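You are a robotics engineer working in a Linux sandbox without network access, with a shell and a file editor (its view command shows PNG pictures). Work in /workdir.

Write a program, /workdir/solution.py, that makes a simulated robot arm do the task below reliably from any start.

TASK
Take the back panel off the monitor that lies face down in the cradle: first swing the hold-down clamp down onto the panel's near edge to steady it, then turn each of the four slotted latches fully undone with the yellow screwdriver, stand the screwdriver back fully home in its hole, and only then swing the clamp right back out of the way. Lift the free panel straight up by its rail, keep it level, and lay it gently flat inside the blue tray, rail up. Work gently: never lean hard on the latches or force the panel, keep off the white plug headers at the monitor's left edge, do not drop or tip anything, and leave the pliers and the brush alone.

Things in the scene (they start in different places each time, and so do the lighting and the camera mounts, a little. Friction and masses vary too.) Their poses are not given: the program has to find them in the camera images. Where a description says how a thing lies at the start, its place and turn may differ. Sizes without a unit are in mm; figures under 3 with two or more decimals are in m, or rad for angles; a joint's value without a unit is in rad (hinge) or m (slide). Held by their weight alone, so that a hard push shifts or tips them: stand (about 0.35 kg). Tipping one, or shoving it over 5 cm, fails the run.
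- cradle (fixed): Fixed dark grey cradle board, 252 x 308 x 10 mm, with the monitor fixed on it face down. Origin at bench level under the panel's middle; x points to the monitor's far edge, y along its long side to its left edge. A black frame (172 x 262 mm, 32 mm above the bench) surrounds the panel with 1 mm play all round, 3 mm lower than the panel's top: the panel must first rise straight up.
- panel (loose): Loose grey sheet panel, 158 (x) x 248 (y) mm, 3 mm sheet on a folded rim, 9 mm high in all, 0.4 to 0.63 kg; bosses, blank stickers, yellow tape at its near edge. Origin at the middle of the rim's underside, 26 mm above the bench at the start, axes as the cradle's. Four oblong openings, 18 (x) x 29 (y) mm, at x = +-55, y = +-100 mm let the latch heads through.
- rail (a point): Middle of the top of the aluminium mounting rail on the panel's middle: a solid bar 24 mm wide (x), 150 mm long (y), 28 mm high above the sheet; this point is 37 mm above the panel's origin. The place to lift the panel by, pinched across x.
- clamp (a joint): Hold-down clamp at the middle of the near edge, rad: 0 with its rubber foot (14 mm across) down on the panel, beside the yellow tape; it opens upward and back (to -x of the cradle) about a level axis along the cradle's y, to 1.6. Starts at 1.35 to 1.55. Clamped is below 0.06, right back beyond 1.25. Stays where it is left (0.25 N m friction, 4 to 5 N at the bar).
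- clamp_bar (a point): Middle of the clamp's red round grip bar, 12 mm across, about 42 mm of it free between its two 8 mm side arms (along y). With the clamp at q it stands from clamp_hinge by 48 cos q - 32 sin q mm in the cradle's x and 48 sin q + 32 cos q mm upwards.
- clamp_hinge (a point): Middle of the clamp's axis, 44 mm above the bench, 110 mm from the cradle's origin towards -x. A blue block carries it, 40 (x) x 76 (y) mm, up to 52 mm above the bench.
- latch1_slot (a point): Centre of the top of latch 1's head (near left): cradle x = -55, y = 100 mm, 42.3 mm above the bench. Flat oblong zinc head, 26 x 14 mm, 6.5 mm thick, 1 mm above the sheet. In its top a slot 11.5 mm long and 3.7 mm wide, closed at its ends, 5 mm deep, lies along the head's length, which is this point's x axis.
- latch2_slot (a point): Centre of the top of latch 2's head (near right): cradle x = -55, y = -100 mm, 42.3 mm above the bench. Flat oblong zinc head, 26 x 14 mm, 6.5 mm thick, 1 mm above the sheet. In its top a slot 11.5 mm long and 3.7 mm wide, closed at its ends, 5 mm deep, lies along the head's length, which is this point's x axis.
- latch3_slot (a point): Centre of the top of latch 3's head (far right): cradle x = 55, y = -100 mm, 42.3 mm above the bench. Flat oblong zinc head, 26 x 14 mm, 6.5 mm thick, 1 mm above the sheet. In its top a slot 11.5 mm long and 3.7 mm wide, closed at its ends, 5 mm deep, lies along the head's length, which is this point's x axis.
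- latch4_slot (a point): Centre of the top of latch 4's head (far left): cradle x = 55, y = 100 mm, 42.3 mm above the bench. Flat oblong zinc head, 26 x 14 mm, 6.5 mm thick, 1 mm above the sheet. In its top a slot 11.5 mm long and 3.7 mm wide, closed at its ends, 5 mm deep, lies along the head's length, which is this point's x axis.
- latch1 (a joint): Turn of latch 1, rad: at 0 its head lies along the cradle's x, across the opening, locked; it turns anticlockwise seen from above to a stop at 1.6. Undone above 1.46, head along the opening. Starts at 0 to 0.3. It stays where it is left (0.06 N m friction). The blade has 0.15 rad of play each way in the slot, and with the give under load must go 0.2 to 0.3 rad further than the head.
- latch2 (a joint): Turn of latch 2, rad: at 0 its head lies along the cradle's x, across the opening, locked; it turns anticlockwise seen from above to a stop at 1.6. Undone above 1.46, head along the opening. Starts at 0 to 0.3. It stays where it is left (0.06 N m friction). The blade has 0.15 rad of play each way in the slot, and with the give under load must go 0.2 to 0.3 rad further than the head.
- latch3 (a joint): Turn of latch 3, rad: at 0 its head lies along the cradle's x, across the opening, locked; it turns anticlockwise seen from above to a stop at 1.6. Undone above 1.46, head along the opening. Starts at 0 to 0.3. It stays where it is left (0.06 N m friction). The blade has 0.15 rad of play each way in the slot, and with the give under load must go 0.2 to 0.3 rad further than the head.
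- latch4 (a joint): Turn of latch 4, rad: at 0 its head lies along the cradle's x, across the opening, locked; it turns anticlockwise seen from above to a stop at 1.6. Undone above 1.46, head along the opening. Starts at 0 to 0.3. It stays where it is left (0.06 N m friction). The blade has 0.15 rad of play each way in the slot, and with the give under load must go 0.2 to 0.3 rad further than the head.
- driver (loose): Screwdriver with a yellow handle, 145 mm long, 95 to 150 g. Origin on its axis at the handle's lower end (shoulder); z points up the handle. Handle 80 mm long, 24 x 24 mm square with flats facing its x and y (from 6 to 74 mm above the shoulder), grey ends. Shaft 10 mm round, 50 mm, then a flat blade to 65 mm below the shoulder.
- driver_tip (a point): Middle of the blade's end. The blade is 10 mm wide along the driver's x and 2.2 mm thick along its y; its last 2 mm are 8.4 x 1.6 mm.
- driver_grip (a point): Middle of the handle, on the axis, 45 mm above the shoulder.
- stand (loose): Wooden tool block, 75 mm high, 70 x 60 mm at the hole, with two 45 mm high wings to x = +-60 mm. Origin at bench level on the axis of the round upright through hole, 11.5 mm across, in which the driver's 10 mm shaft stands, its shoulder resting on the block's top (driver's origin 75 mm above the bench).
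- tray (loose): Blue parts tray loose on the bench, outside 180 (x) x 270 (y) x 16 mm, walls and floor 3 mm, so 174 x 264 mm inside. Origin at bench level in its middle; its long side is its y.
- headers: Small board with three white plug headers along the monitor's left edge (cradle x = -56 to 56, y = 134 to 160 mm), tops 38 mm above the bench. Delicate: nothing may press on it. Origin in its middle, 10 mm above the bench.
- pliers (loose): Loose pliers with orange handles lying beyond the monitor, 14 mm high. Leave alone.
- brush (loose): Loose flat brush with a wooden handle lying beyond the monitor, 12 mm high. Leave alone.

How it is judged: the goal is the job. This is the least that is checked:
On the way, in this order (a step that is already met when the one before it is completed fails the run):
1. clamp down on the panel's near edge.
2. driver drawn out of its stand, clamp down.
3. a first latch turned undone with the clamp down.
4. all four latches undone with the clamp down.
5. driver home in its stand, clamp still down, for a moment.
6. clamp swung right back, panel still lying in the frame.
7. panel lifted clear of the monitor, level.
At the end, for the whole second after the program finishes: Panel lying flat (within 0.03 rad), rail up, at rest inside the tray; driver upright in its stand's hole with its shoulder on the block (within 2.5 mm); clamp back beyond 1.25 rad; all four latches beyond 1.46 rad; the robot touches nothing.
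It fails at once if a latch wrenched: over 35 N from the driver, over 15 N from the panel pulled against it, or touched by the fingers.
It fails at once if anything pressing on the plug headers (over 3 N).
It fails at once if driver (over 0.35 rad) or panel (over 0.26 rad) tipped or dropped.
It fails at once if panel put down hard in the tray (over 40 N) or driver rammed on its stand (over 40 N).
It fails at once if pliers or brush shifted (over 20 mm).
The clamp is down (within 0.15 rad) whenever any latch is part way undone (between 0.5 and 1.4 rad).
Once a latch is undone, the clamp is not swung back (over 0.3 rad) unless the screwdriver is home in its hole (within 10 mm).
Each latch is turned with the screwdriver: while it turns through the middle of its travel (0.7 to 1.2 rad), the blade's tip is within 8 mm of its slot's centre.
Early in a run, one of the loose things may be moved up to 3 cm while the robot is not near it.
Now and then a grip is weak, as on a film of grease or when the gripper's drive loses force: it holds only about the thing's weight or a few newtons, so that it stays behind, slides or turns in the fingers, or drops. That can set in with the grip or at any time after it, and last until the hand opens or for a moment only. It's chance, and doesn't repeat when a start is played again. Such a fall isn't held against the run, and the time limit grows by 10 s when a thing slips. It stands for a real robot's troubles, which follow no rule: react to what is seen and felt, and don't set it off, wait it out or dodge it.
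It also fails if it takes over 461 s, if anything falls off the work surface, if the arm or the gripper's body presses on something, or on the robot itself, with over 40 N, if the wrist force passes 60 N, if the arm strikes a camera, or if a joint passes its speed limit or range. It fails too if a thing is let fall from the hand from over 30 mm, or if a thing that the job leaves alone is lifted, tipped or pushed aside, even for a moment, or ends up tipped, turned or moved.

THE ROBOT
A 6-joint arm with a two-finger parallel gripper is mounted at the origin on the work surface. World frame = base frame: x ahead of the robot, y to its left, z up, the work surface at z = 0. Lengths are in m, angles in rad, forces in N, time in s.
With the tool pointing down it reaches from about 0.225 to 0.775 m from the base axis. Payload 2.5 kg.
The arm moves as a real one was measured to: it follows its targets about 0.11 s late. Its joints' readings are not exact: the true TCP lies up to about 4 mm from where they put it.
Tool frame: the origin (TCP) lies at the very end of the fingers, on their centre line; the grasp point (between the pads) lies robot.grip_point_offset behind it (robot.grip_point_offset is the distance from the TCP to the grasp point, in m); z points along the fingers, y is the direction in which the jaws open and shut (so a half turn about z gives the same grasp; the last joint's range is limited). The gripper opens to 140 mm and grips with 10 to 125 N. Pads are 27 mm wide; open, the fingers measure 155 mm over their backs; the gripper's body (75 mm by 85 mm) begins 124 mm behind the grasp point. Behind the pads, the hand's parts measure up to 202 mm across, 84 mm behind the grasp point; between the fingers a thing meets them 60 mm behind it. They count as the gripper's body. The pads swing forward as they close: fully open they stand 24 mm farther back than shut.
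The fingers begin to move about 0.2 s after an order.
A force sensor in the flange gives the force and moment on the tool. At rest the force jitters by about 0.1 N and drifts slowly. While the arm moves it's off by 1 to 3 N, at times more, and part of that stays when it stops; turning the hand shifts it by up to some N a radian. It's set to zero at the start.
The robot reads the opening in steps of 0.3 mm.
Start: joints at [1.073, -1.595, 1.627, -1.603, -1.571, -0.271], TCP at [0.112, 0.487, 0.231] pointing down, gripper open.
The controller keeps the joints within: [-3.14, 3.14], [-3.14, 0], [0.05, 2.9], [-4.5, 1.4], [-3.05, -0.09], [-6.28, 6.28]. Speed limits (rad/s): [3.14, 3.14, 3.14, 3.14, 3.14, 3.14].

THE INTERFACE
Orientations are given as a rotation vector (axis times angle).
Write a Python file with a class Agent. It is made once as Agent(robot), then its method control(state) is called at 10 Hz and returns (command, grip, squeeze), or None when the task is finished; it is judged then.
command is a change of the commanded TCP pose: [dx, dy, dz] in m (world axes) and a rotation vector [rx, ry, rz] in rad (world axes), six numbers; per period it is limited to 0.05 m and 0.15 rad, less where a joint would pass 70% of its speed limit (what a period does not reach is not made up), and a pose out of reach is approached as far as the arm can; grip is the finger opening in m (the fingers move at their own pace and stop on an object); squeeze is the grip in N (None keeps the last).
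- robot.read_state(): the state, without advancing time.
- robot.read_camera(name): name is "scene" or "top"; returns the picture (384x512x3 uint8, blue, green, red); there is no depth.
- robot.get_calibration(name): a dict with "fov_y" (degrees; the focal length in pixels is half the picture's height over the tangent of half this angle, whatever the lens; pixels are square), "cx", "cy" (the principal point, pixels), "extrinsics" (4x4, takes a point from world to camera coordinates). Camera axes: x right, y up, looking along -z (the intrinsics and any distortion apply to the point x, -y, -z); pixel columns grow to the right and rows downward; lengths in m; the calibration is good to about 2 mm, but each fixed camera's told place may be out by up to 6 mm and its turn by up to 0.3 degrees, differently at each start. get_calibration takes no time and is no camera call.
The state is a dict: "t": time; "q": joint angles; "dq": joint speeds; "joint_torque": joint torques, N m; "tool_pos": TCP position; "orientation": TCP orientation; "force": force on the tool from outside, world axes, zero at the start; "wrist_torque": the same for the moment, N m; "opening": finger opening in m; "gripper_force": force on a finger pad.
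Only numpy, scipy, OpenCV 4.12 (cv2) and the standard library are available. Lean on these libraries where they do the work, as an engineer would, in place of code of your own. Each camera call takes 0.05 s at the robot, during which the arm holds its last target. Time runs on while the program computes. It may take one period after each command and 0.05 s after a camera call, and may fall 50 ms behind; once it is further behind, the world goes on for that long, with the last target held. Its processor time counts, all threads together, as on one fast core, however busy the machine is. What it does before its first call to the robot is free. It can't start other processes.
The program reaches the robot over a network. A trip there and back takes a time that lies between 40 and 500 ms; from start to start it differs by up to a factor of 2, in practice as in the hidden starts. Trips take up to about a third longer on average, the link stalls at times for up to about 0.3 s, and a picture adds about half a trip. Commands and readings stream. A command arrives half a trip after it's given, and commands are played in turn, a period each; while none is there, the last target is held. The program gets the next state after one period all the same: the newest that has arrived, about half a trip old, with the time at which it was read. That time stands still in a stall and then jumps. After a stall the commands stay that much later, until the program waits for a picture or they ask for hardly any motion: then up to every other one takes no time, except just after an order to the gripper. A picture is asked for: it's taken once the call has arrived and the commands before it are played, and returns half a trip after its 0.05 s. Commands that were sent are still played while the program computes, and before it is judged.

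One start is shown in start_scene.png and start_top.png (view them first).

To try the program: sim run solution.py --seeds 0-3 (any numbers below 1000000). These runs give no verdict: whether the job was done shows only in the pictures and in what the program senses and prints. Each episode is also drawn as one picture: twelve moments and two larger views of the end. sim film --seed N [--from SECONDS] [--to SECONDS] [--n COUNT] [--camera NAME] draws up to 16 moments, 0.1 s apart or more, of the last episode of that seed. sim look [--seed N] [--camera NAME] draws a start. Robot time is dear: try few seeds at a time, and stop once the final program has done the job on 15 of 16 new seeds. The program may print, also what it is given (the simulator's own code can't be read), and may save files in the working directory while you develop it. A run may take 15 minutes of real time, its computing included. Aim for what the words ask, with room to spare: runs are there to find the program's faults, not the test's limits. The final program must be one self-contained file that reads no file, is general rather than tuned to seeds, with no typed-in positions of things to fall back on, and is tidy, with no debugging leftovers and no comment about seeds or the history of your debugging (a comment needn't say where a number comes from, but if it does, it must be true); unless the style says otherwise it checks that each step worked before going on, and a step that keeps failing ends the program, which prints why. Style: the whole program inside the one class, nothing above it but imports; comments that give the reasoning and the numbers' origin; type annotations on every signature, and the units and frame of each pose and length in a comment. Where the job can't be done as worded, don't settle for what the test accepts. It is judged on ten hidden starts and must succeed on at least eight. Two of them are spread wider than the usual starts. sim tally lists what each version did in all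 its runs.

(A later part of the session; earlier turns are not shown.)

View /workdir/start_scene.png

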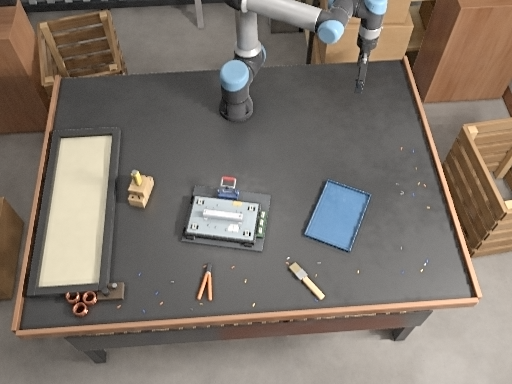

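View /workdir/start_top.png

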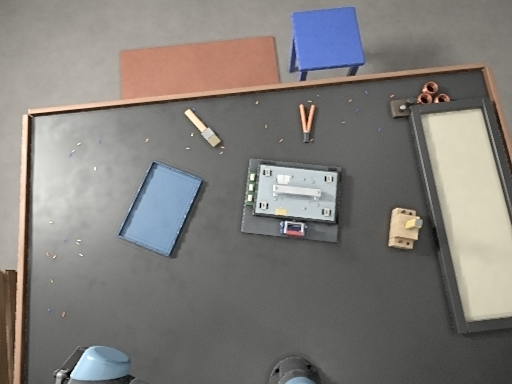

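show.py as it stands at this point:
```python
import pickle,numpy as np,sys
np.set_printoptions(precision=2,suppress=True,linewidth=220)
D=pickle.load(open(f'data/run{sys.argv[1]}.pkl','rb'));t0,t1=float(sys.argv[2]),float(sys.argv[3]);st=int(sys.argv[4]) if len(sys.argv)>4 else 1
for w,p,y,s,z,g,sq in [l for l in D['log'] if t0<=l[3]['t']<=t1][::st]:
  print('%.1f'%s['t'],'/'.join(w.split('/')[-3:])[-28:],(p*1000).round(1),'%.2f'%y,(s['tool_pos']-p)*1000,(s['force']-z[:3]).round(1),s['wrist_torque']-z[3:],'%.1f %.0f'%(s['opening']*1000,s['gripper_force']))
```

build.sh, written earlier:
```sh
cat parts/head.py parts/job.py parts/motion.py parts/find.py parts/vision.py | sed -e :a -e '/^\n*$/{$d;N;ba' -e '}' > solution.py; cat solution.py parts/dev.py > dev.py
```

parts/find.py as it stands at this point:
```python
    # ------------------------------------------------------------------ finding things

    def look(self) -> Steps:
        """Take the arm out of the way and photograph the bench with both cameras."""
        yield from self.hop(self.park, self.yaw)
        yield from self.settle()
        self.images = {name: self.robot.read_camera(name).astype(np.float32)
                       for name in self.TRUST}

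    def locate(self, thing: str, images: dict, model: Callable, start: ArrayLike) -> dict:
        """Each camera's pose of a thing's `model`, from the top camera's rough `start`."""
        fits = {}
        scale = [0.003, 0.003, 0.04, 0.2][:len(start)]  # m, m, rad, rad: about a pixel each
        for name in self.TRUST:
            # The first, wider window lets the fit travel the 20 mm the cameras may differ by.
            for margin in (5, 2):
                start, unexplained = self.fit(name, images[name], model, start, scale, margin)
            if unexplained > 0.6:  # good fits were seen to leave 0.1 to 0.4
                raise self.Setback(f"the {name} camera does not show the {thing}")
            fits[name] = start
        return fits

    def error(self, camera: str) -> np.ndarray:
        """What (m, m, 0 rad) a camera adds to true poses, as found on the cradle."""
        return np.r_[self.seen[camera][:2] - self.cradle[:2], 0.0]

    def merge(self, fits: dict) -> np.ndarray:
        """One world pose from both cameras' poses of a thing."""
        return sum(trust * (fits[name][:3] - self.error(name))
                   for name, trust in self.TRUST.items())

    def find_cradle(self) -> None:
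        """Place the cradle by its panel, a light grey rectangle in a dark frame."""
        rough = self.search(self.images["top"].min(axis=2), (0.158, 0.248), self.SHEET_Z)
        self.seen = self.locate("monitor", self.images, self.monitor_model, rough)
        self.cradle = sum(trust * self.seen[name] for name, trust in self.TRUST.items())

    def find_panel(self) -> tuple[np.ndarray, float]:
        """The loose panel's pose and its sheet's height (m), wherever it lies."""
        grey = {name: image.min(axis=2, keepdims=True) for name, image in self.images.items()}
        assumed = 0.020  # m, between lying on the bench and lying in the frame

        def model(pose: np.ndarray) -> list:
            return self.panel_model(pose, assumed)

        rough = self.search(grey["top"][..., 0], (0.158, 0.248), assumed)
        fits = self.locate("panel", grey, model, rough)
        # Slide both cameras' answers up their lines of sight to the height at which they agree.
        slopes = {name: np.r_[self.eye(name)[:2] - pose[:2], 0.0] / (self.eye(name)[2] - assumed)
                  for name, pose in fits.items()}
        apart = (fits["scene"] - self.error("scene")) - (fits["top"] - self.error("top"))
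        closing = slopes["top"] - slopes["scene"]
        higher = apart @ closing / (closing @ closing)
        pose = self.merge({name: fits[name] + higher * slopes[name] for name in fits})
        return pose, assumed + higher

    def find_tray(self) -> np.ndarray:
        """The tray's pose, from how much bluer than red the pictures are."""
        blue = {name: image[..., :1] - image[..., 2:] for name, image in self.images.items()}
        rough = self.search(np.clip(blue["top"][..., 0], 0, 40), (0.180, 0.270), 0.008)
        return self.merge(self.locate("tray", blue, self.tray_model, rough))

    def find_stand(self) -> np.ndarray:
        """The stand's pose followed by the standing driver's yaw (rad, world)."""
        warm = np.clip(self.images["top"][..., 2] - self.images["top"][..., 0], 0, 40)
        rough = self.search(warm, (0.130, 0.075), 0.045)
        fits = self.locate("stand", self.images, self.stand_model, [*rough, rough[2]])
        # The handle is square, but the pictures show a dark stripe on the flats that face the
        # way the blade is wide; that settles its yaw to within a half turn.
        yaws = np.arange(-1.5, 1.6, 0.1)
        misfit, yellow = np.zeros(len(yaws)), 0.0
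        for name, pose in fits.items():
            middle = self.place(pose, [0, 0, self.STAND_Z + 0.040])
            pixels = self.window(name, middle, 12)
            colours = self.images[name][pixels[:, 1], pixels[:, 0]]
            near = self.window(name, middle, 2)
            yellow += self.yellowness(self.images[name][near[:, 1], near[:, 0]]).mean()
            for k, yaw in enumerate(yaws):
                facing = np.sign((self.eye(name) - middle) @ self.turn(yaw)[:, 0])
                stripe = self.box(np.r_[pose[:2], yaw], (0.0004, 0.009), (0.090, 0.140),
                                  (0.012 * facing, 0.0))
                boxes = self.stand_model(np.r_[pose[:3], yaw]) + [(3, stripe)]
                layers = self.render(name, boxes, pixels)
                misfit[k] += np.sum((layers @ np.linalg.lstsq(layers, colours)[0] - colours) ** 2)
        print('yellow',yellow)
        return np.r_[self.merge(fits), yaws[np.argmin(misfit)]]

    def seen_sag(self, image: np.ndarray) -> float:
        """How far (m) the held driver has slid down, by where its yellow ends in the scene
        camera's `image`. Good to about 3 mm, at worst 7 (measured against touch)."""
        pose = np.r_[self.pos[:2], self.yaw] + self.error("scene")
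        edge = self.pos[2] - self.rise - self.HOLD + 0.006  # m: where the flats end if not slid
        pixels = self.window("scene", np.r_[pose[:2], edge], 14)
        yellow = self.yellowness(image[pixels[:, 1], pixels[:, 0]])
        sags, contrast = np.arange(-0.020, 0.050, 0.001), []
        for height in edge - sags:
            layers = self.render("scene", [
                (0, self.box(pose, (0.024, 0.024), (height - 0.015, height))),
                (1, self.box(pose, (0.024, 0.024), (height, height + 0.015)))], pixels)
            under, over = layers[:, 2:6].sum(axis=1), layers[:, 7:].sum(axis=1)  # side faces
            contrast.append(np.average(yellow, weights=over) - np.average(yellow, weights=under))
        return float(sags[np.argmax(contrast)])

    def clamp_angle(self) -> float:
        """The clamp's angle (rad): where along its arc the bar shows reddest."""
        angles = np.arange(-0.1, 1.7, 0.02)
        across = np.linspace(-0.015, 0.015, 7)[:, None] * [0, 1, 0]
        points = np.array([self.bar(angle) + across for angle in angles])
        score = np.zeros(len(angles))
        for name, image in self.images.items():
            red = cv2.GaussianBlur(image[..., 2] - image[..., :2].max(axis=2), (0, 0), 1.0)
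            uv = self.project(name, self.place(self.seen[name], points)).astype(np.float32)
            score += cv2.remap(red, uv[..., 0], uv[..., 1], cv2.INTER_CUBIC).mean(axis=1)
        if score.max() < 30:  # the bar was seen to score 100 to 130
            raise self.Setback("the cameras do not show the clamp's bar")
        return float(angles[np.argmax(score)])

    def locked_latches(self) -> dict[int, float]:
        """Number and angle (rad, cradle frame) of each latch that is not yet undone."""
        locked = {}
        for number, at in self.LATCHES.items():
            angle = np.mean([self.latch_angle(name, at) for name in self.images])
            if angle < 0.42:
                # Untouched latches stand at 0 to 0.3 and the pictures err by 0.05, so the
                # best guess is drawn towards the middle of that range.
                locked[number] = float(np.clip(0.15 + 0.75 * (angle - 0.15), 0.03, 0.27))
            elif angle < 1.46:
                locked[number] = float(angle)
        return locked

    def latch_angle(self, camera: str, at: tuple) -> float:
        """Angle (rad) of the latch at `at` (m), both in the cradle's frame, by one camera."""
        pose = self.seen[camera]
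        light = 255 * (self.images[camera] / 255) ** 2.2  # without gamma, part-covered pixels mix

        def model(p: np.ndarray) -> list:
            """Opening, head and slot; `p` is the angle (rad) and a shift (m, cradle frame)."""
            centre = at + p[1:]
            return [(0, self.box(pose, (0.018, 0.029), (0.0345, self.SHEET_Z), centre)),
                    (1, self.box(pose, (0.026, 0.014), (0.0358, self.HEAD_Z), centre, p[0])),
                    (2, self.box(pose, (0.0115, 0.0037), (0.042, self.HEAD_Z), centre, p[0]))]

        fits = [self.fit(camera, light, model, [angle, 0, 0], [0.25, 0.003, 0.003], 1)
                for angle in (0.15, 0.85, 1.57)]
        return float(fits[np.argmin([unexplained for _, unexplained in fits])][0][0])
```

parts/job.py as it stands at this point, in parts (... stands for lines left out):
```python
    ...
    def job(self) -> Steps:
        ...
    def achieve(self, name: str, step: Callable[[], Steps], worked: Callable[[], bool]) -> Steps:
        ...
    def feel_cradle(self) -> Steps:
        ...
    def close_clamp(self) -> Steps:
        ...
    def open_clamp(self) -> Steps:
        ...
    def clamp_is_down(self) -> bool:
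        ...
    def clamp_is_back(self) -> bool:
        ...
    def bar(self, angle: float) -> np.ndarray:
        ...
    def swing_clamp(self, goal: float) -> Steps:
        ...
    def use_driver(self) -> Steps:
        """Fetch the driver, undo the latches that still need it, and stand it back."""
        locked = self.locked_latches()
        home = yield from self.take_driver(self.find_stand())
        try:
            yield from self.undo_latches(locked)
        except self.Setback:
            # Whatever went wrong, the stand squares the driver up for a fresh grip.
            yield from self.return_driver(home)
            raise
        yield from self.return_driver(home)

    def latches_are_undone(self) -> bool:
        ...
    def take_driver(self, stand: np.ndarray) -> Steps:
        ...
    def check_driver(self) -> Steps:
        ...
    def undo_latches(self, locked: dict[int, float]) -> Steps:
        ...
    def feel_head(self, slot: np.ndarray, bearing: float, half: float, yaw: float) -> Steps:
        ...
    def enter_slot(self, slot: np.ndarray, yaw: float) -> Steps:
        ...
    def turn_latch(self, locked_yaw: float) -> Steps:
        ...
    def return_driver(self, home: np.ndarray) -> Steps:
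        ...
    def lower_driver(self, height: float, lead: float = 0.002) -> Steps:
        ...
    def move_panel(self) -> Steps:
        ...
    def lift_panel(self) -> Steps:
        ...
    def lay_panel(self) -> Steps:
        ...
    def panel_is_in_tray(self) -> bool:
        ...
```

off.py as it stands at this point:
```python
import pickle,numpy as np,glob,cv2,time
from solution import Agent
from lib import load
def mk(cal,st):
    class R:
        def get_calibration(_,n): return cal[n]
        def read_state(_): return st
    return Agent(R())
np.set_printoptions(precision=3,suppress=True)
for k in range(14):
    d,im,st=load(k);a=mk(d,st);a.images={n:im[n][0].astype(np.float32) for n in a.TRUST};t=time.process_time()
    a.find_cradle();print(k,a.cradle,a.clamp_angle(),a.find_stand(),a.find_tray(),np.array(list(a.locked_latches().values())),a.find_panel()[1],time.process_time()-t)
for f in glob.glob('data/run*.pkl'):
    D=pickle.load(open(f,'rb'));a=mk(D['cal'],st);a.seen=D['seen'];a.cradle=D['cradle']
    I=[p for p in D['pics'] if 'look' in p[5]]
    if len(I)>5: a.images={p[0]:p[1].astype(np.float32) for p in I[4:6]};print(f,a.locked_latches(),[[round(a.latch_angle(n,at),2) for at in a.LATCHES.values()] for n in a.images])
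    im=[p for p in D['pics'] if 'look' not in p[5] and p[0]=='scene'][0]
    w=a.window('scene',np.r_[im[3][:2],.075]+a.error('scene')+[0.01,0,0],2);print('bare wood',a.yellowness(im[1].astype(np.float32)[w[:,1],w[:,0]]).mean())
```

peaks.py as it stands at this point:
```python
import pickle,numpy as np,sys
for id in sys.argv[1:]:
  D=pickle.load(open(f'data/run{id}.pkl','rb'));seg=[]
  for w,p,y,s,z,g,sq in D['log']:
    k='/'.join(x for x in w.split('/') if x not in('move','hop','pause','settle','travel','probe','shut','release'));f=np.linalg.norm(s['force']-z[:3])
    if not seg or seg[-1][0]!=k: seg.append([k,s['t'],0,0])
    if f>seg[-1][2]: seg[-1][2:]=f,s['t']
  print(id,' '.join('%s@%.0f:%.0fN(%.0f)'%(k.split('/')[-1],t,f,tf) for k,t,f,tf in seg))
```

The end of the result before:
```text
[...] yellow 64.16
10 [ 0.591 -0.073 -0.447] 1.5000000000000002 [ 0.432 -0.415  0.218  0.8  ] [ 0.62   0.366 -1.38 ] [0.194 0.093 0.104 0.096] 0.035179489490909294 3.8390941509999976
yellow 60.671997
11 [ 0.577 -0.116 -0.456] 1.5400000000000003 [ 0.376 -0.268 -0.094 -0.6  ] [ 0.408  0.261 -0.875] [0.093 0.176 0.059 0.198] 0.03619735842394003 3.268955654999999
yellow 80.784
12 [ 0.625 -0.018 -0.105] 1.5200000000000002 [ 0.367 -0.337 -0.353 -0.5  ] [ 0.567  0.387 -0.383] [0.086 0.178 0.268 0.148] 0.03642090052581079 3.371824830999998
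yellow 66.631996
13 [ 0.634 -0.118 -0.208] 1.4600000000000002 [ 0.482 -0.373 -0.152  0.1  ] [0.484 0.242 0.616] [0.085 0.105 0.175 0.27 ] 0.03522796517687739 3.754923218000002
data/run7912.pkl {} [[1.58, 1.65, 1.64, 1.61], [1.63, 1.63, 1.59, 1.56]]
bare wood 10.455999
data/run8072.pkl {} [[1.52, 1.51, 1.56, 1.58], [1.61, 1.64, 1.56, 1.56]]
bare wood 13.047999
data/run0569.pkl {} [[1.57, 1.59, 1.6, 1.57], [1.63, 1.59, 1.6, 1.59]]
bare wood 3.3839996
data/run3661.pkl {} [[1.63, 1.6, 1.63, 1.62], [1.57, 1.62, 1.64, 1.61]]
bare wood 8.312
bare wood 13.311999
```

```bash
cd /workdir; python3 - <<'E'
f=open('parts/find.py').read()
f=f.replace("        print('yellow',yellow)\n",'''        if yellow < 38:  # over both cameras the handle was seen to give 50 or more, bare wood 26
            raise self.Stuck("the driver is not standing in its hole")
''')
open('parts/find.py','w').write(f)
j=open('parts/job.py').read()
j=j.replace('''            # Whatever went wrong, the stand squares the driver up for a fresh grip.
            yield from self.return_driver(home)
''','''            # Whatever went wrong, the stand squares the driver up for a fresh grip.
            if self.state["opening"] > 0.012:
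                yield from self.return_driver(home)
''')
open('parts/job.py','w').write(j)
E
sh build.sh; cat > off2.py <<'E'
exec(open('off.py').read().split('for k in range')[0])
for k in range(14):
    d,im,st=load(k);a=mk(d,st)
    for j in (0,1):
      a.images={n:im[n][j].astype(np.float32) for n in a.TRUST}
      if j==0:a.find_cradle()
      print(k,np.array([[a.latch_angle(n,at) for at in a.LATCHES.values()] for n in a.images]).round(2).tolist())
E
OMP_NUM_THREADS=1 python3 off2.py
```

```text
0 [[0.2, 0.22, 0.17, 0.24], [0.23, 0.27, 0.14, 0.19]]
0 [[0.2, 0.22, 0.17, 0.24], [0.23, 0.26, 0.15, 0.19]]
1 [[0.32, 0.2, -0.03, -0.04], [0.27, 0.22, 0.01, 0.1]]
1 [[0.32, 0.2, -0.03, -0.04], [0.26, 0.22, 0.01, 0.1]]
2 [[0.05, 0.07, 0.4, 0.06], [0.01, 0.04, 0.36, -0.01]]
2 [[0.05, 0.07, 0.4, 0.06], [0.0, 0.05, 0.36, -0.01]]
3 [[0.06, 0.23, -0.03, 0.21], [-0.07, 0.23, -0.0, 0.26]]
3 [[0.06, 0.23, -0.03, 0.23], [-0.05, 0.24, -0.0, 0.27]]
4 [[0.24, 0.12, 0.05, 0.01], [0.29, 0.22, 0.1, 0.06]]
4 [[0.23, 0.12, 0.05, 0.01], [0.3, 0.21, 0.09, 0.06]]
5 [[0.12, 0.22, 0.18, 0.08], [0.13, 0.18, 0.18, 0.09]]
5 [[0.12, 0.22, 0.19, 0.08], [0.13, 0.19, 0.18, 0.09]]
6 [[0.11, 0.07, 0.15, 0.09], [0.12, 0.08, 0.16, 0.06]]
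6 [[0.11, 0.07, 0.15, 0.1], [0.12, 0.08, 0.16, 0.07]]
7 [[0.16, 0.23, 0.21, 0.27], [0.16, 0.18, 0.1, 0.23]]
7 [[0.17, 0.23, 0.21, 0.27], [0.16, 0.18, 0.11, 0.23]]
8 [[0.14, 0.16, 0.1, 0.06], [0.12, 0.29, 0.14, 0.06]]
8 [[0.14, 0.16, 0.11, 0.06], [0.12, 0.29, 0.14, 0.06]]
9 [[0.08, 0.12, 0.26, 0.36], [0.21, 0.25, 0.18, 0.28]]
9 [[0.08, 0.12, 0.26, 0.37], [0.21, 0.25, 0.18, 0.27]]
10 [[0.2, 0.08, 0.04, 0.08], [0.22, 0.07, 0.14, 0.08]]
10 [[0.2, 0.08, 0.04, 0.09], [0.21, 0.07, 0.14, 0.08]]
11 [[0.04, 0.16, 0.04, 0.18], [0.1, 0.2, 0.01, 0.25]]
11 [[0.05, 0.17, 0.04, 0.17], [0.11, 0.2, 0.02, 0.26]]
12 [[0.08, 0.24, 0.32, 0.07], [0.05, 0.13, 0.29, 0.22]]
12 [[0.09, 0.24, 0.32, 0.07], [0.06, 0.13, 0.29, 0.23]]
13 [[0.06, 0.1, 0.3, 0.32], [0.06, 0.08, 0.07, 0.39]]
13 [[0.06, 0.1, 0.3, 0.32], [0.07, 0.08, 0.07, 0.39]]
```

```bash
cd /workdir; python3 - <<'E'
f=open('parts/find.py').read()
a=f.index("        fits = [self.fit(camera, light")
f=f[:a]+'''        fits = []
        for start in (0.15, 0.85, 1.57):
            p, unexplained = self.fit(camera, light, model, [start, 0, 0], [0.25, 0.003, 0.003], 1)
            # A fit that strays into another start's range can be a false one, so it ranks last.
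            fits.append((abs(p[0] - start) > 0.36, unexplained, float(p[0])))
        return min(fits)[2]

'''
open('parts/find.py','w').write(f)
E
sh build.sh; OMP_NUM_THREADS=1 python3 off2.py | awk 'NR%2' | sed -n '3p;13p;14p'; sim run dev.py --seeds 5-8
```

```text
2 [[0.05, 0.07, 0.14, 0.06], [0.01, 0.04, 0.11, -0.01]]
12 [[0.08, 0.24, 0.11, 0.07], [0.05, 0.13, 0.29, 0.22]]
13 [[0.06, 0.1, 0.3, 0.31], [0.06, 0.08, 0.07, 0.19]]
seed 5: ran (294.86 s, 6.23 s of it while the program computed)
  peaks (forces smoothed over 0.04 s; joint_speed as a share of its limit): {'wrist_N': 18.57, 'joint_speed': 0.5}
  printed:
    id 7079
    clamp 1.54 clamp 0.00 latches [-0.02  0.24 -0.    0.26] [sag seen -1] [felt sag 0.2 depth 4.8 True]
    [sag seen 0] [felt sag -0.1 depth 4.8 True]
    [sag seen -1] [felt sag -0.3 depth 5.0 True]
    [sag seen -3] [felt sag 0.0 depth 5.0 True]
    [sag seen 1] home [ 0.     -0.0083  0.3446]
    latches [1.59 1.62 1.63 1.6 ] clamp 0.00 clamp 1.42 laid 0.7230118739563127
    panel (array([ 0.478 ,  0.4436, -0.4212]), np.float64(0.016899085654570455)) off tray [ 2.2019 -0.5277 -3.0186]
    Done at 292 s.
    look@0 feel_cradle@0 swing_clamp@35 look@58 take_driver@64 undo_latches@91 return_driver@180 look@207 swing_clamp@214 look@238 lift_panel@243 lay_panel@270 look@288 end@292
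seed 6: ran (331.64 s, 6.83 s of it while the program computed)
  peaks (forces smoothed over 0.04 s; joint_speed as a share of its limit): {'wrist_N': 21.48, 'joint_speed': 0.47}
  printed:
    id 1838
    clamp 1.56 clamp 0.00 latches [0.14 0.21 0.11 0.08] [sag seen -4] [felt sag 0.5 depth 4.8 True]
    [sag seen -1] [felt sag 0.2 depth 4.9 True]
    [sag seen -2] [felt sag 0.5 depth 4.8 True]
    [sag seen -6] [felt sag 0.9 depth 4.8 True]
    [sag seen -1] home [-0.0025  0.0043  0.4155]
    latches [1.59 1.57 1.58 1.6 ] clamp 0.00 clamp 1.46 laid 0.6476435599174422
    panel (array([ 0.6375,  0.2055, -0.9397]), np.float64(0.011681012362130844)) off tray [-1.6751  1.2386  0.3787]
    Done at 328 s.
    look@0 feel_cradle@0 swing_clamp@40 look@65 take_driver@71 undo_latches@101 return_driver@198 look@231 swing_clamp@239 look@265 lift_panel@272 lay_panel@302 look@322 end@328
seed 7: ran (303.92 s, 7.21 s of it while the program computed)
  peaks (forces smoothed over 0.04 s; joint_speed as a share of its limit): {'wrist_N': 20.11, 'joint_speed': 0.46}
  printed:
    id 7883
    clamp 1.50 clamp -0.02 latches [0.11 0.07 0.15 0.06] [sag seen 1] [felt sag 0.7 depth 5.0 True]
    [sag seen 1] [felt sag 0.3 depth 4.9 True]
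    [sag seen 7] [felt sag 0.7 depth 5.0 True]
    [sag seen 0] [felt sag 1.2 depth 4.9 True]
    [sag seen 0] home [0.     0.     0.4711]
    latches [1.62 1.59 1.59 1.6 ] clamp -0.02 clamp 1.44 laid 0.673860495426365
    panel (array([0.4258, 0.3475, 1.1888]), np.float64(0.010052043404377348)) off tray [-2.2881  1.2063 -1.5481]
    Done at 301 s.
    look@0 feel_cradle@0 swing_clamp@36 look@59 take_driver@65 undo_latches@92 return_driver@187 look@215 swing_clamp@222 look@247 lift_panel@253 lay_panel@279 look@297 end@301
seed 8: ran (291.37 s, 6.52 s of it while the program computed)
  peaks (forces smoothed over 0.04 s; joint_speed as a share of its limit): {'wrist_N': 18.08, 'joint_speed': 0.47}
  printed:
    id 9440
    clamp 1.44 clamp -0.02 latches [0.16 0.18 0.14 0.24] [sag seen 1] [felt sag 2.8 depth 4.8 True]
    [sag seen -1] [felt sag 2.3 depth 4.8 True]
    [sag seen 4] [felt sag 2.5 depth 4.8 True]
    [sag seen 3] [felt sag 3.1 depth 5.0 True]
    [sag seen 1] home [0.     0.0007 2.4804]
    latches [1.57 1.58 1.58 1.58] clamp -0.02 clamp 1.44 laid 0.33463682344643186
    panel (array([0.5619, 0.3768, 1.5346]), np.float64(0.011604948344286038)) off tray [  -0.2778   -0.3335 3137.5258]
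    Done at 288 s.
    look@0 feel_cradle@0 swing_clamp@33 look@55 take_driver@61 undo_latches@88 return_driver@179 look@206 swing_clamp@214 look@238 lift_panel@243 lay_panel@268 look@284 end@288
seed 5 drawn, picture: /workdir/pics/film_24_5.png
seed 6 drawn, picture: /workdir/pics/film_24_6.png
seed 7 drawn, picture: /workdir/pics/film_24_7.png
seed 8 drawn, picture: /workdir/pics/film_24_8.png
4 run
```

View /workdir/pics/film_24_6.png

```bash
cd /workdir; sed -i "s/'shut','release')/'shut','release','lower_driver')/" peaks.py; python3 peaks.py 7079 1838 7883 9440; python3 show.py 1838 47 65 6;python3 show.py 9440 83 88 2; sim tally
```

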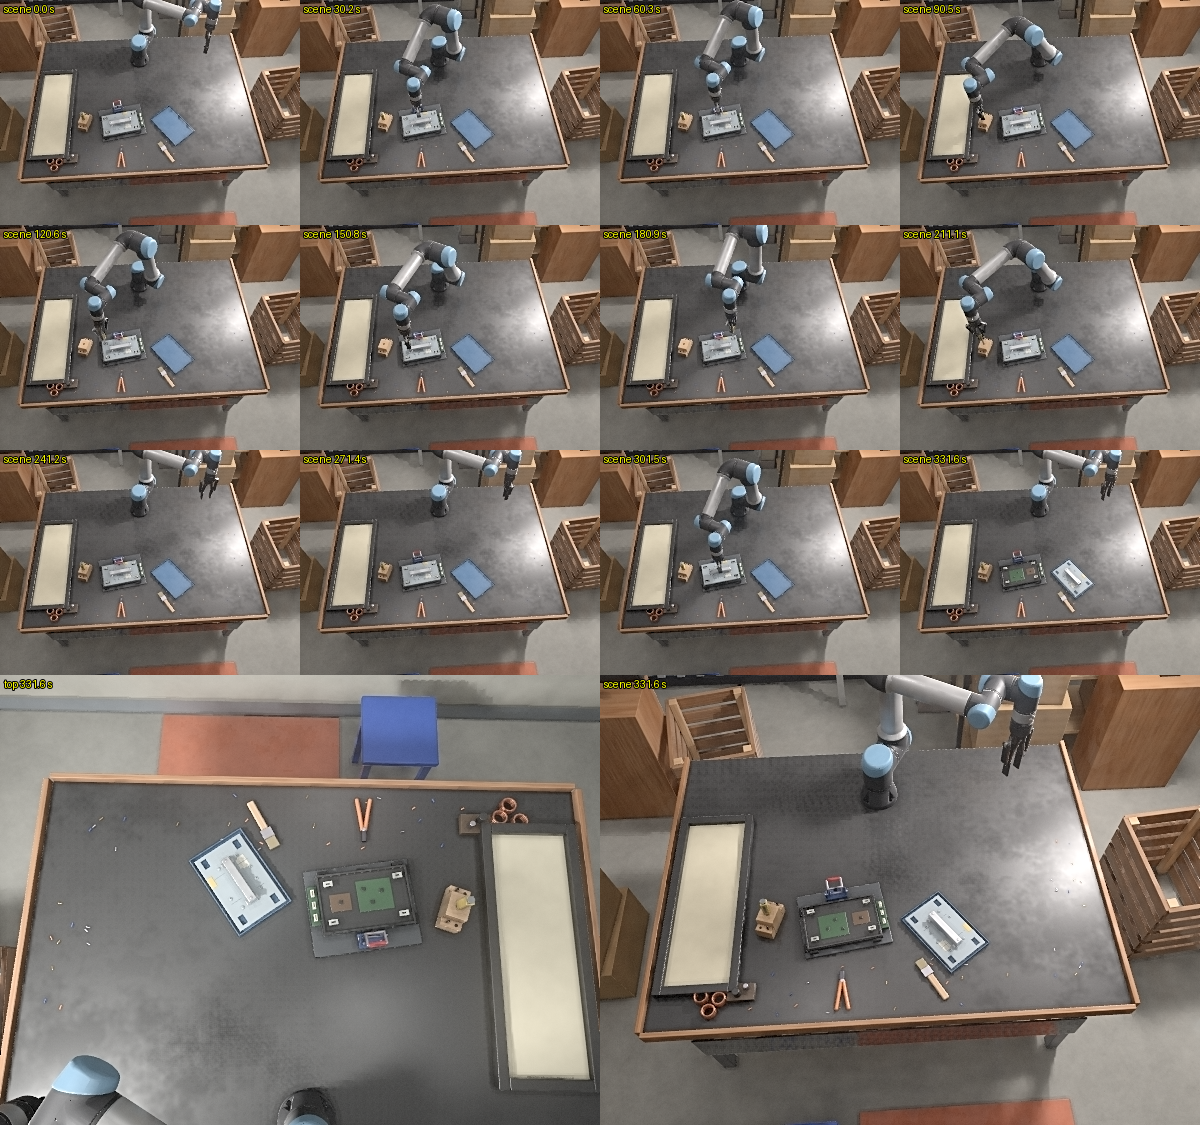

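```text
7079 look@0:0N(0) feel_cradle@0:16N(35) swing_clamp@35:17N(57) look@58:2N(61) take_driver@64:4N(72) undo_latches@91:3N(92) check_driver@93:3N(94) undo_latches@95:2N(102) enter_slot@102:10N(102) turn_latch@107:10N(113) undo_latches@113:11N(114) check_driver@116:11N(116) undo_latches@118:2N(124) enter_slot@124:9N(124) turn_latch@130:8N(130) undo_latches@135:8N(136) check_driver@138:8N(139) undo_latches@140:2N(141) enter_slot@146:8N(147) turn_latch@152:8N(154) undo_latches@158:9N(159) check_driver@161:8N(161) undo_latches@162:2N(164) enter_slot@168:8N(169) turn_latch@174:9N(180) return_driver@180:10N(181) check_driver@182:9N(183) return_driver@184:13N(206) look@207:2N(211) swing_clamp@214:19N(234) look@238:3N(239) lift_panel@243:6N(261) lay_panel@270:9N(287) look@288:6N(290) end@292:0N(292)
1838 look@0:0N(0) feel_cradle@0:14N(40) swing_clamp@40:19N(64) look@65:2N(68) take_driver@71:5N(95) undo_latches@101:3N(103) check_driver@103:2N(103) undo_latches@104:4N(106) enter_slot@112:9N(113) turn_latch@119:9N(124) undo_latches@125:10N(125) check_driver@127:9N(128) undo_latches@128:4N(131) enter_slot@137:8N(137) turn_latch@143:8N(149) undo_latches@149:8N(149) check_driver@152:8N(153) undo_latches@153:4N(155) enter_slot@161:9N(162) turn_latch@168:8N(173) undo_latches@174:9N(176) check_driver@176:8N(177) undo_latches@178:4N(181) enter_slot@186:11N(186) turn_latch@193:9N(198) return_driver@198:10N(200) check_driver@201:9N(202) return_driver@203:9N(230) look@231:4N(235) swing_clamp@239:21N(261) look@265:4N(269) lift_panel@272:6N(295) lay_panel@302:10N(322) look@322:6N(326) end@328:0N(328)
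7883 look@0:0N(0) feel_cradle@0:15N(14) swing_clamp@36:16N(58) look@59:3N(63) take_driver@65:3N(85) undo_latches@92:3N(93) check_driver@94:3N(95) undo_latches@95:4N(97) enter_slot@103:9N(103) turn_latch@109:10N(112) undo_latches@115:10N(115) check_driver@117:9N(118) undo_latches@119:3N(121) enter_slot@126:9N(127) turn_latch@132:8N(136) undo_latches@138:8N(139) check_driver@141:8N(141) undo_latches@142:3N(145) enter_slot@152:9N(153) turn_latch@158:10N(160) undo_latches@164:11N(164) check_driver@167:10N(168) undo_latches@168:3N(171) enter_slot@176:11N(176) turn_latch@181:10N(187) return_driver@187:11N(189) check_driver@190:11N(190) return_driver@191:10N(215) look@215:3N(220) swing_clamp@222:20N(243) look@247:3N(251) lift_panel@253:13N(270) lay_panel@279:14N(296) look@297:5N(300) end@301:0N(301)
9440 look@0:1N(0) feel_cradle@0:14N(33) swing_clamp@33:14N(55) look@55:3N(58) take_driver@61:6N(82) undo_latches@88:3N(89) check_driver@91:3N(91) undo_latches@92:5N(94) enter_slot@98:9N(99) turn_latch@104:12N(108) undo_latches@110:13N(110) check_driver@112:10N(112) undo_latches@114:5N(117) enter_slot@121:8N(121) turn_latch@127:10N(131) undo_latches@132:11N(133) check_driver@135:8N(135) undo_latches@137:5N(139) enter_slot@145:9N(145) turn_latch@150:11N(156) undo_latches@156:11N(156) check_driver@158:9N(159) undo_latches@160:6N(162) enter_slot@167:9N(168) turn_latch@173:13N(178) return_driver@179:14N(179) check_driver@182:10N(183) return_driver@184:9N(206) look@206:3N(209) swing_clamp@214:17N(234) look@238:3N(241) lift_panel@243:6N(264) lay_panel@268:8N(283) look@284:5N(287) end@288:0N(288)
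47.1 lose_clamp/swing_clamp/probe [ 450.7 -178.7   82.7] 1.73 [-0.02  0.01  3.  ] [-0.3 -1.  -0.3] [-0.02  0.01 -0.03] 28.1 0
47.7 lose_clamp/swing_clamp/probe [ 450.7 -178.7   80.3] 1.73 [-0.01  0.    3.  ] [ 0.2 -1.2  0.2] [-0.04 -0.01 -0.04] 28.1 0
48.3 lose_clamp/swing_clamp/probe [ 450.7 -178.7   77.9] 1.73 [-0.01 -0.    3.  ] [-0.4 -0.8  0.5] [-0.02 -0.03 -0.03] 28.1 0
48.9 close_clamp/swing_clamp/shut [ 450.7 -178.7   77.4] 1.73 [-0.01 -0.    1.09] [-0.1 -0.2  0.4] [ 0.   -0.01  0.  ] 28.1 0
49.5 swing_clamp/shut/pause [ 450.7 -178.7   77.4] 1.73 [-0.01 -0.   -0.  ] [-0.  -0.   0.1] [ 0.01  0.   -0.  ] 28.1 0
50.1 swing_clamp/shut/pause [ 450.7 -178.7   77.4] 1.73 [ 0.65  0.19 -0.09] [ 8.3 -0.5 -7.7] [-0.18 -2.81 -0.02] 11.2 11
50.7 ieve/close_clamp/swing_clamp [ 455.4 -177.9   80.2] 1.73 [-3.98 -0.54 -2.86] [ 8.5 -0.7 -7.4] [-0.17 -2.8  -0.01] 11.2 11
51.3 ieve/close_clamp/swing_clamp [ 460.2 -177.2   82.4] 1.73 [-6.26 -0.77 -3.5 ] [ -0.7  -2.5 -11.3] [-0.81  0.28 -0.01] 11.2 11
51.9 ieve/close_clamp/swing_clamp [ 464.9 -176.4   84.6] 1.73 [-6.5 -0.9 -3. ] [-6.7 -1.  -2.1] [-0.33  2.1  -0.01] 11.2 12
52.5 ieve/close_clamp/swing_clamp [ 470.6 -175.5   86.8] 1.73 [-7.39 -1.12 -2.86] [-7.7 -1.1  2.3] [-0.08  2.72 -0.05] 11.2 12
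53.1 ieve/close_clamp/swing_clamp [ 478.4 -174.3   88.8] 1.73 [-9.74 -1.51 -2.65] [-7.6 -0.3  2.1] [-0.1   2.56 -0.02] 11.2 12
53.7 ieve/close_clamp/swing_clamp [ 488.4 -172.7   89.4] 1.73 [-12.19  -1.93  -1.04] [-6.9 -1.   2.9] [-0.24  2.26 -0.03] 11.2 12
54.3 ieve/close_clamp/swing_clamp [ 498.3 -171.1   87.3] 1.73 [-12.21  -2.02   2.16] [-6.5 -0.2  4.3] [-0.05  2.25 -0.02] 11.2 12
54.9 ieve/close_clamp/swing_clamp [ 507.7 -169.6   83.5] 1.73 [-11.47  -1.99   4.36] [-6.  -1.   6.9] [-0.06  1.94 -0.05] 11.2 12
55.5 ieve/close_clamp/swing_clamp [ 516.3 -168.3   78.1] 1.73 [-10.46  -1.87   6.39] [-4.7 -0.7  5. ] [-0.15  1.69 -0.04] 11.2 12
56.1 ieve/close_clamp/swing_clamp [ 523.  -167.2   71.8] 1.73 [-8.5  -1.58  7.4 ] [-5.2 -1.2  4.4] [-0.31  1.64 -0.03] 11.2 12
56.7 ieve/close_clamp/swing_clamp [ 525.7 -166.8   68.6] 1.73 [-3.97 -0.86  4.16] [-5.  -1.4  4.8] [-0.36  1.64 -0.02] 11.2 12
57.3 ieve/close_clamp/swing_clamp [ 526.6 -166.6   67.4] 1.73 [-1.5  -0.46  1.71] [-4.1 -1.   3.8] [-0.3   1.51 -0.02] 11.2 12
57.9 ieve/close_clamp/swing_clamp [ 527.  -166.6   66.9] 1.73 [-0.72 -0.34  0.83] [-4.  -1.1  3.8] [-0.29  1.45 -0.02] 11.2 12
58.5 ieve/close_clamp/swing_clamp [ 527.4 -166.5   66.3] 1.73 [-0.71 -0.34  0.84] [-3.9 -0.6  4.5] [-0.24  1.47 -0.  ] 11.2 12
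59.1 ieve/close_clamp/swing_clamp [ 527.7 -166.4   65.7] 1.73 [-0.68 -0.34  0.85] [-3.9 -0.8  4.3] [-0.26  1.41 -0.01] 11.2 12
59.7 ieve/close_clamp/swing_clamp [ 528.1 -166.4   65.1] 1.73 [-0.67 -0.35  0.87] [-3.8 -0.7  4.4] [-0.24  1.44 -0.01] 11.2 12
60.3 ieve/close_clamp/swing_clamp [ 528.5 -166.3   64.6] 1.73 [-0.66 -0.34  0.87] [-3.5 -0.8  4.8] [-0.24  1.36 -0.  ] 11.2 12
60.9 ieve/close_clamp/swing_clamp [ 528.8 -166.3   64. ] 1.73 [-0.65 -0.34  0.88] [-3.3 -0.3  4.4] [-0.23  1.4   0.01] 11.2 12
61.5 ieve/close_clamp/swing_clamp [ 529.2 -166.2   63.4] 1.73 [-0.64 -0.33  0.88] [-3.6 -0.5  4.8] [-0.23  1.37 -0.01] 11.2 12
62.1 ieve/close_clamp/swing_clamp [ 529.5 -166.2   62.8] 1.73 [-0.62 -0.34  0.9 ] [-3.7 -0.6  4.9] [-0.23  1.4  -0.01] 11.2 12
62.7 ieve/close_clamp/swing_clamp [ 529.8 -166.1   62.2] 1.73 [-0.6  -0.33  0.9 ] [-3.3 -0.5  4.2] [-0.23  1.33 -0.  ] 11.2 12
63.3 ieve/close_clamp/swing_clamp [ 530.2 -166.1   61.6] 1.73 [-0.58 -0.33  0.92] [-3.5 -0.8  4.9] [-0.21  1.34 -0.02] 11.2 12
63.9 lose_clamp/swing_clamp/pause [ 529.7 -166.4   62.3] 1.73 [ 0.08 -0.01 -0.07] [-7.6  0.6 12.5] [ 0.25  2.81 -0.02] 11.2 12
64.5 swing_clamp/release/pause [ 529.7 -166.4   62.3] 1.73 [-0.11 -0.1   0.07] [-1.5 -0.4  1.4] [-0.08  0.59 -0.02] 11.2 12
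83.0 use_driver/take_driver/shut [ 535.3 -411.2   90.2] 0.20 [-0.  0. -0.] [ 0.  -0.  -0.3] [-0.   -0.01 -0.  ] 54.9 0
83.2 use_driver/take_driver/shut [ 535.3 -411.2   90.2] 0.20 [-0. -0. -0.] [-0.1  0.1 -0.3] [-0.    0.01  0.  ] 47.1 0
83.5 use_driver/take_driver/shut [ 535.3 -411.2   90.2] 0.20 [-0.01 -0.   -0.01] [-0.2  0.1 -0.4] [-0.    0.01 -0.01] 39.0 0
83.7 use_driver/take_driver/shut [ 535.3 -411.2   90.2] 0.20 [-0.  0. -0.] [-0.3  0.1  0.2] [-0.  0. -0.] 31.2 0
83.8 use_driver/take_driver/shut [ 535.3 -411.2   90.2] 0.20 [ 0.02 -0.01  0.05] [-0.2  0.2 -0.2] [ 0.03  0.03 -0.01] 23.7 19
84.0 take_driver/shut/pause [ 535.3 -411.2   90.2] 0.20 [ 0.01 -0.    0.04] [-0.   0.2  0.4] [ 0.06  0.04 -0.  ] 23.7 20
84.2 take_driver/shut/pause [ 535.3 -411.2   90.2] 0.20 [0.01 0.01 0.03] [-0.2  0.3  0.2] [ 0.07  0.03 -0.01] 23.7 14
84.5 take_driver/shut/pause [ 535.3 -411.2   90.2] 0.20 [0.01 0.01 0.04] [-0.2  0.2  0.4] [ 0.07  0.03 -0.  ] 23.7 14
84.7 hieve/use_driver/take_driver [ 535.3 -411.2   90.2] 0.20 [0.01 0.01 0.03] [-0.2  0.7  0.6] [ 0.06  0.03 -0.01] 23.7 14
84.8 hieve/use_driver/take_driver [ 535.3 -411.1   90.2] 0.20 [ 0.01 -0.02  0.03] [-0.1  0.4  0.2] [0.08 0.03 0.  ] 23.7 14
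85.0 hieve/use_driver/take_driver [ 535.3 -411.1   90.2] 0.20 [ 0.01 -0.04  0.03] [-0.   0.8  0.4] [ 0.07  0.02 -0.01] 23.7 14
85.2 hieve/use_driver/take_driver [ 535.3 -411.1   90.2] 0.20 [ 0.01 -0.05  0.03] [-0.1  0.7  0.4] [ 0.04  0.03 -0.01] 23.7 14
85.5 use_driver/take_driver/move [ 535.3 -411.1   90.6] 0.20 [ 0.01 -0.04 -0.38] [0.1 0.2 0. ] [ 0.    0.02 -0.01] 23.7 14
85.7 use_driver/take_driver/move [ 535.3 -411.1   93.7] 0.20 [ 0.   -0.03 -3.46] [-0.2  0.2  0. ] [-0.02  0.02 -0.01] 23.7 14
85.8 use_driver/take_driver/move [ 535.3 -411.1   99.3] 0.20 [ 0.01 -0.02 -9.05] [-0.4  0.6 -0.1] [-0.05 -0.01 -0.01] 23.7 14
86.0 use_driver/take_driver/move [ 535.3 -411.1  106.8] 0.20 [ -0.08   0.08 -15.61] [-0.1  0.4 -2. ] [-0.   -0.   -0.02] 23.7 14
86.2 use_driver/take_driver/move [ 535.3 -411.1  115.7] 0.20 [ -0.07   0.07 -20.63] [-0.4  0.2 -2.9] [-0.01 -0.03  0.01] 23.7 14
86.5 use_driver/take_driver/move [ 535.3 -411.1  125.3] 0.20 [ -0.07   0.07 -24.05] [-0.1 -0.5 -3.1] [-0.01 -0.01 -0.  ] 23.7 14
86.7 use_driver/take_driver/move [ 535.3 -411.1  135. ] 0.20 [ -0.06   0.06 -25.85] [ 0.4 -0.3 -2.1] [-0.01 -0.02 -0.01] 23.7 14
86.8 use_driver/take_driver/move [ 535.3 -411.1  144.3] 0.20 [ -0.05   0.06 -26.05] [ 0.1 -0.1 -1.8] [-0. -0. -0.] 23.7 14
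87.0 use_driver/take_driver/move [ 535.3 -411.1  152.6] 0.20 [ -0.04   0.05 -24.64] [ 0.5 -0.8 -1.9] [-0.02 -0.02 -0.  ] 23.7 14
87.2 use_driver/take_driver/move [ 535.3 -411.1  159.2] 0.20 [ -0.04   0.05 -21.63] [ 0.2  1.2 -1.9] [-0.01 -0.02 -0.01] 23.7 14
87.5 use_driver/take_driver/move [ 535.3 -411.1  163.6] 0.20 [ -0.03   0.04 -17.01] [-0.6  0.1 -2.4] [-0.01 -0.03 -0.  ] 23.7 14
87.7 use_driver/take_driver/move [ 535.3 -411.1  165.2] 0.20 [ -0.03   0.04 -10.79] [ 0.1 -0.1 -1.9] [-0.01 -0.01  0.  ] 23.7 14
87.8 use_driver/take_driver/move [ 535.3 -411.1  175.6] 0.20 [ -0.03   0.04 -15.13] [-0.1  0.1 -1.8] [-0.01 -0.01  0.  ] 23.7 14
version 1, cap.py: 2 runs, on seeds 0-1; peak wrist force 0 N, highest fall 0 mm, largest shift of a thing to be left alone 0 mm
version 2, cap.py: 12 runs, on seeds 2-13; peak wrist force 0 N, highest fall 0 mm, largest shift of a thing to be left alone 0 mm
version 3, exp.py: 1 runs, on seeds 0; peak wrist force 21 N, highest fall 0 mm, largest shift of a thing to be left alone 0 mm
version 4, dev.py: 1 runs, on seeds 0; peak wrist force 30 N, highest fall 0 mm, largest shift of a thing to be left alone 0 mm
version 5, dev.py: 4 runs, on seeds 1-4; peak wrist force 25 N, highest fall 0 mm, largest shift of a thing to be left alone 0 mm
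version 6, dev.py: 4 runs, on seeds 5-8; peak wrist force 22 N, highest fall 0 mm, largest shift of a thing to be left alone 0 mm
The program as it stands hasn't run.
```

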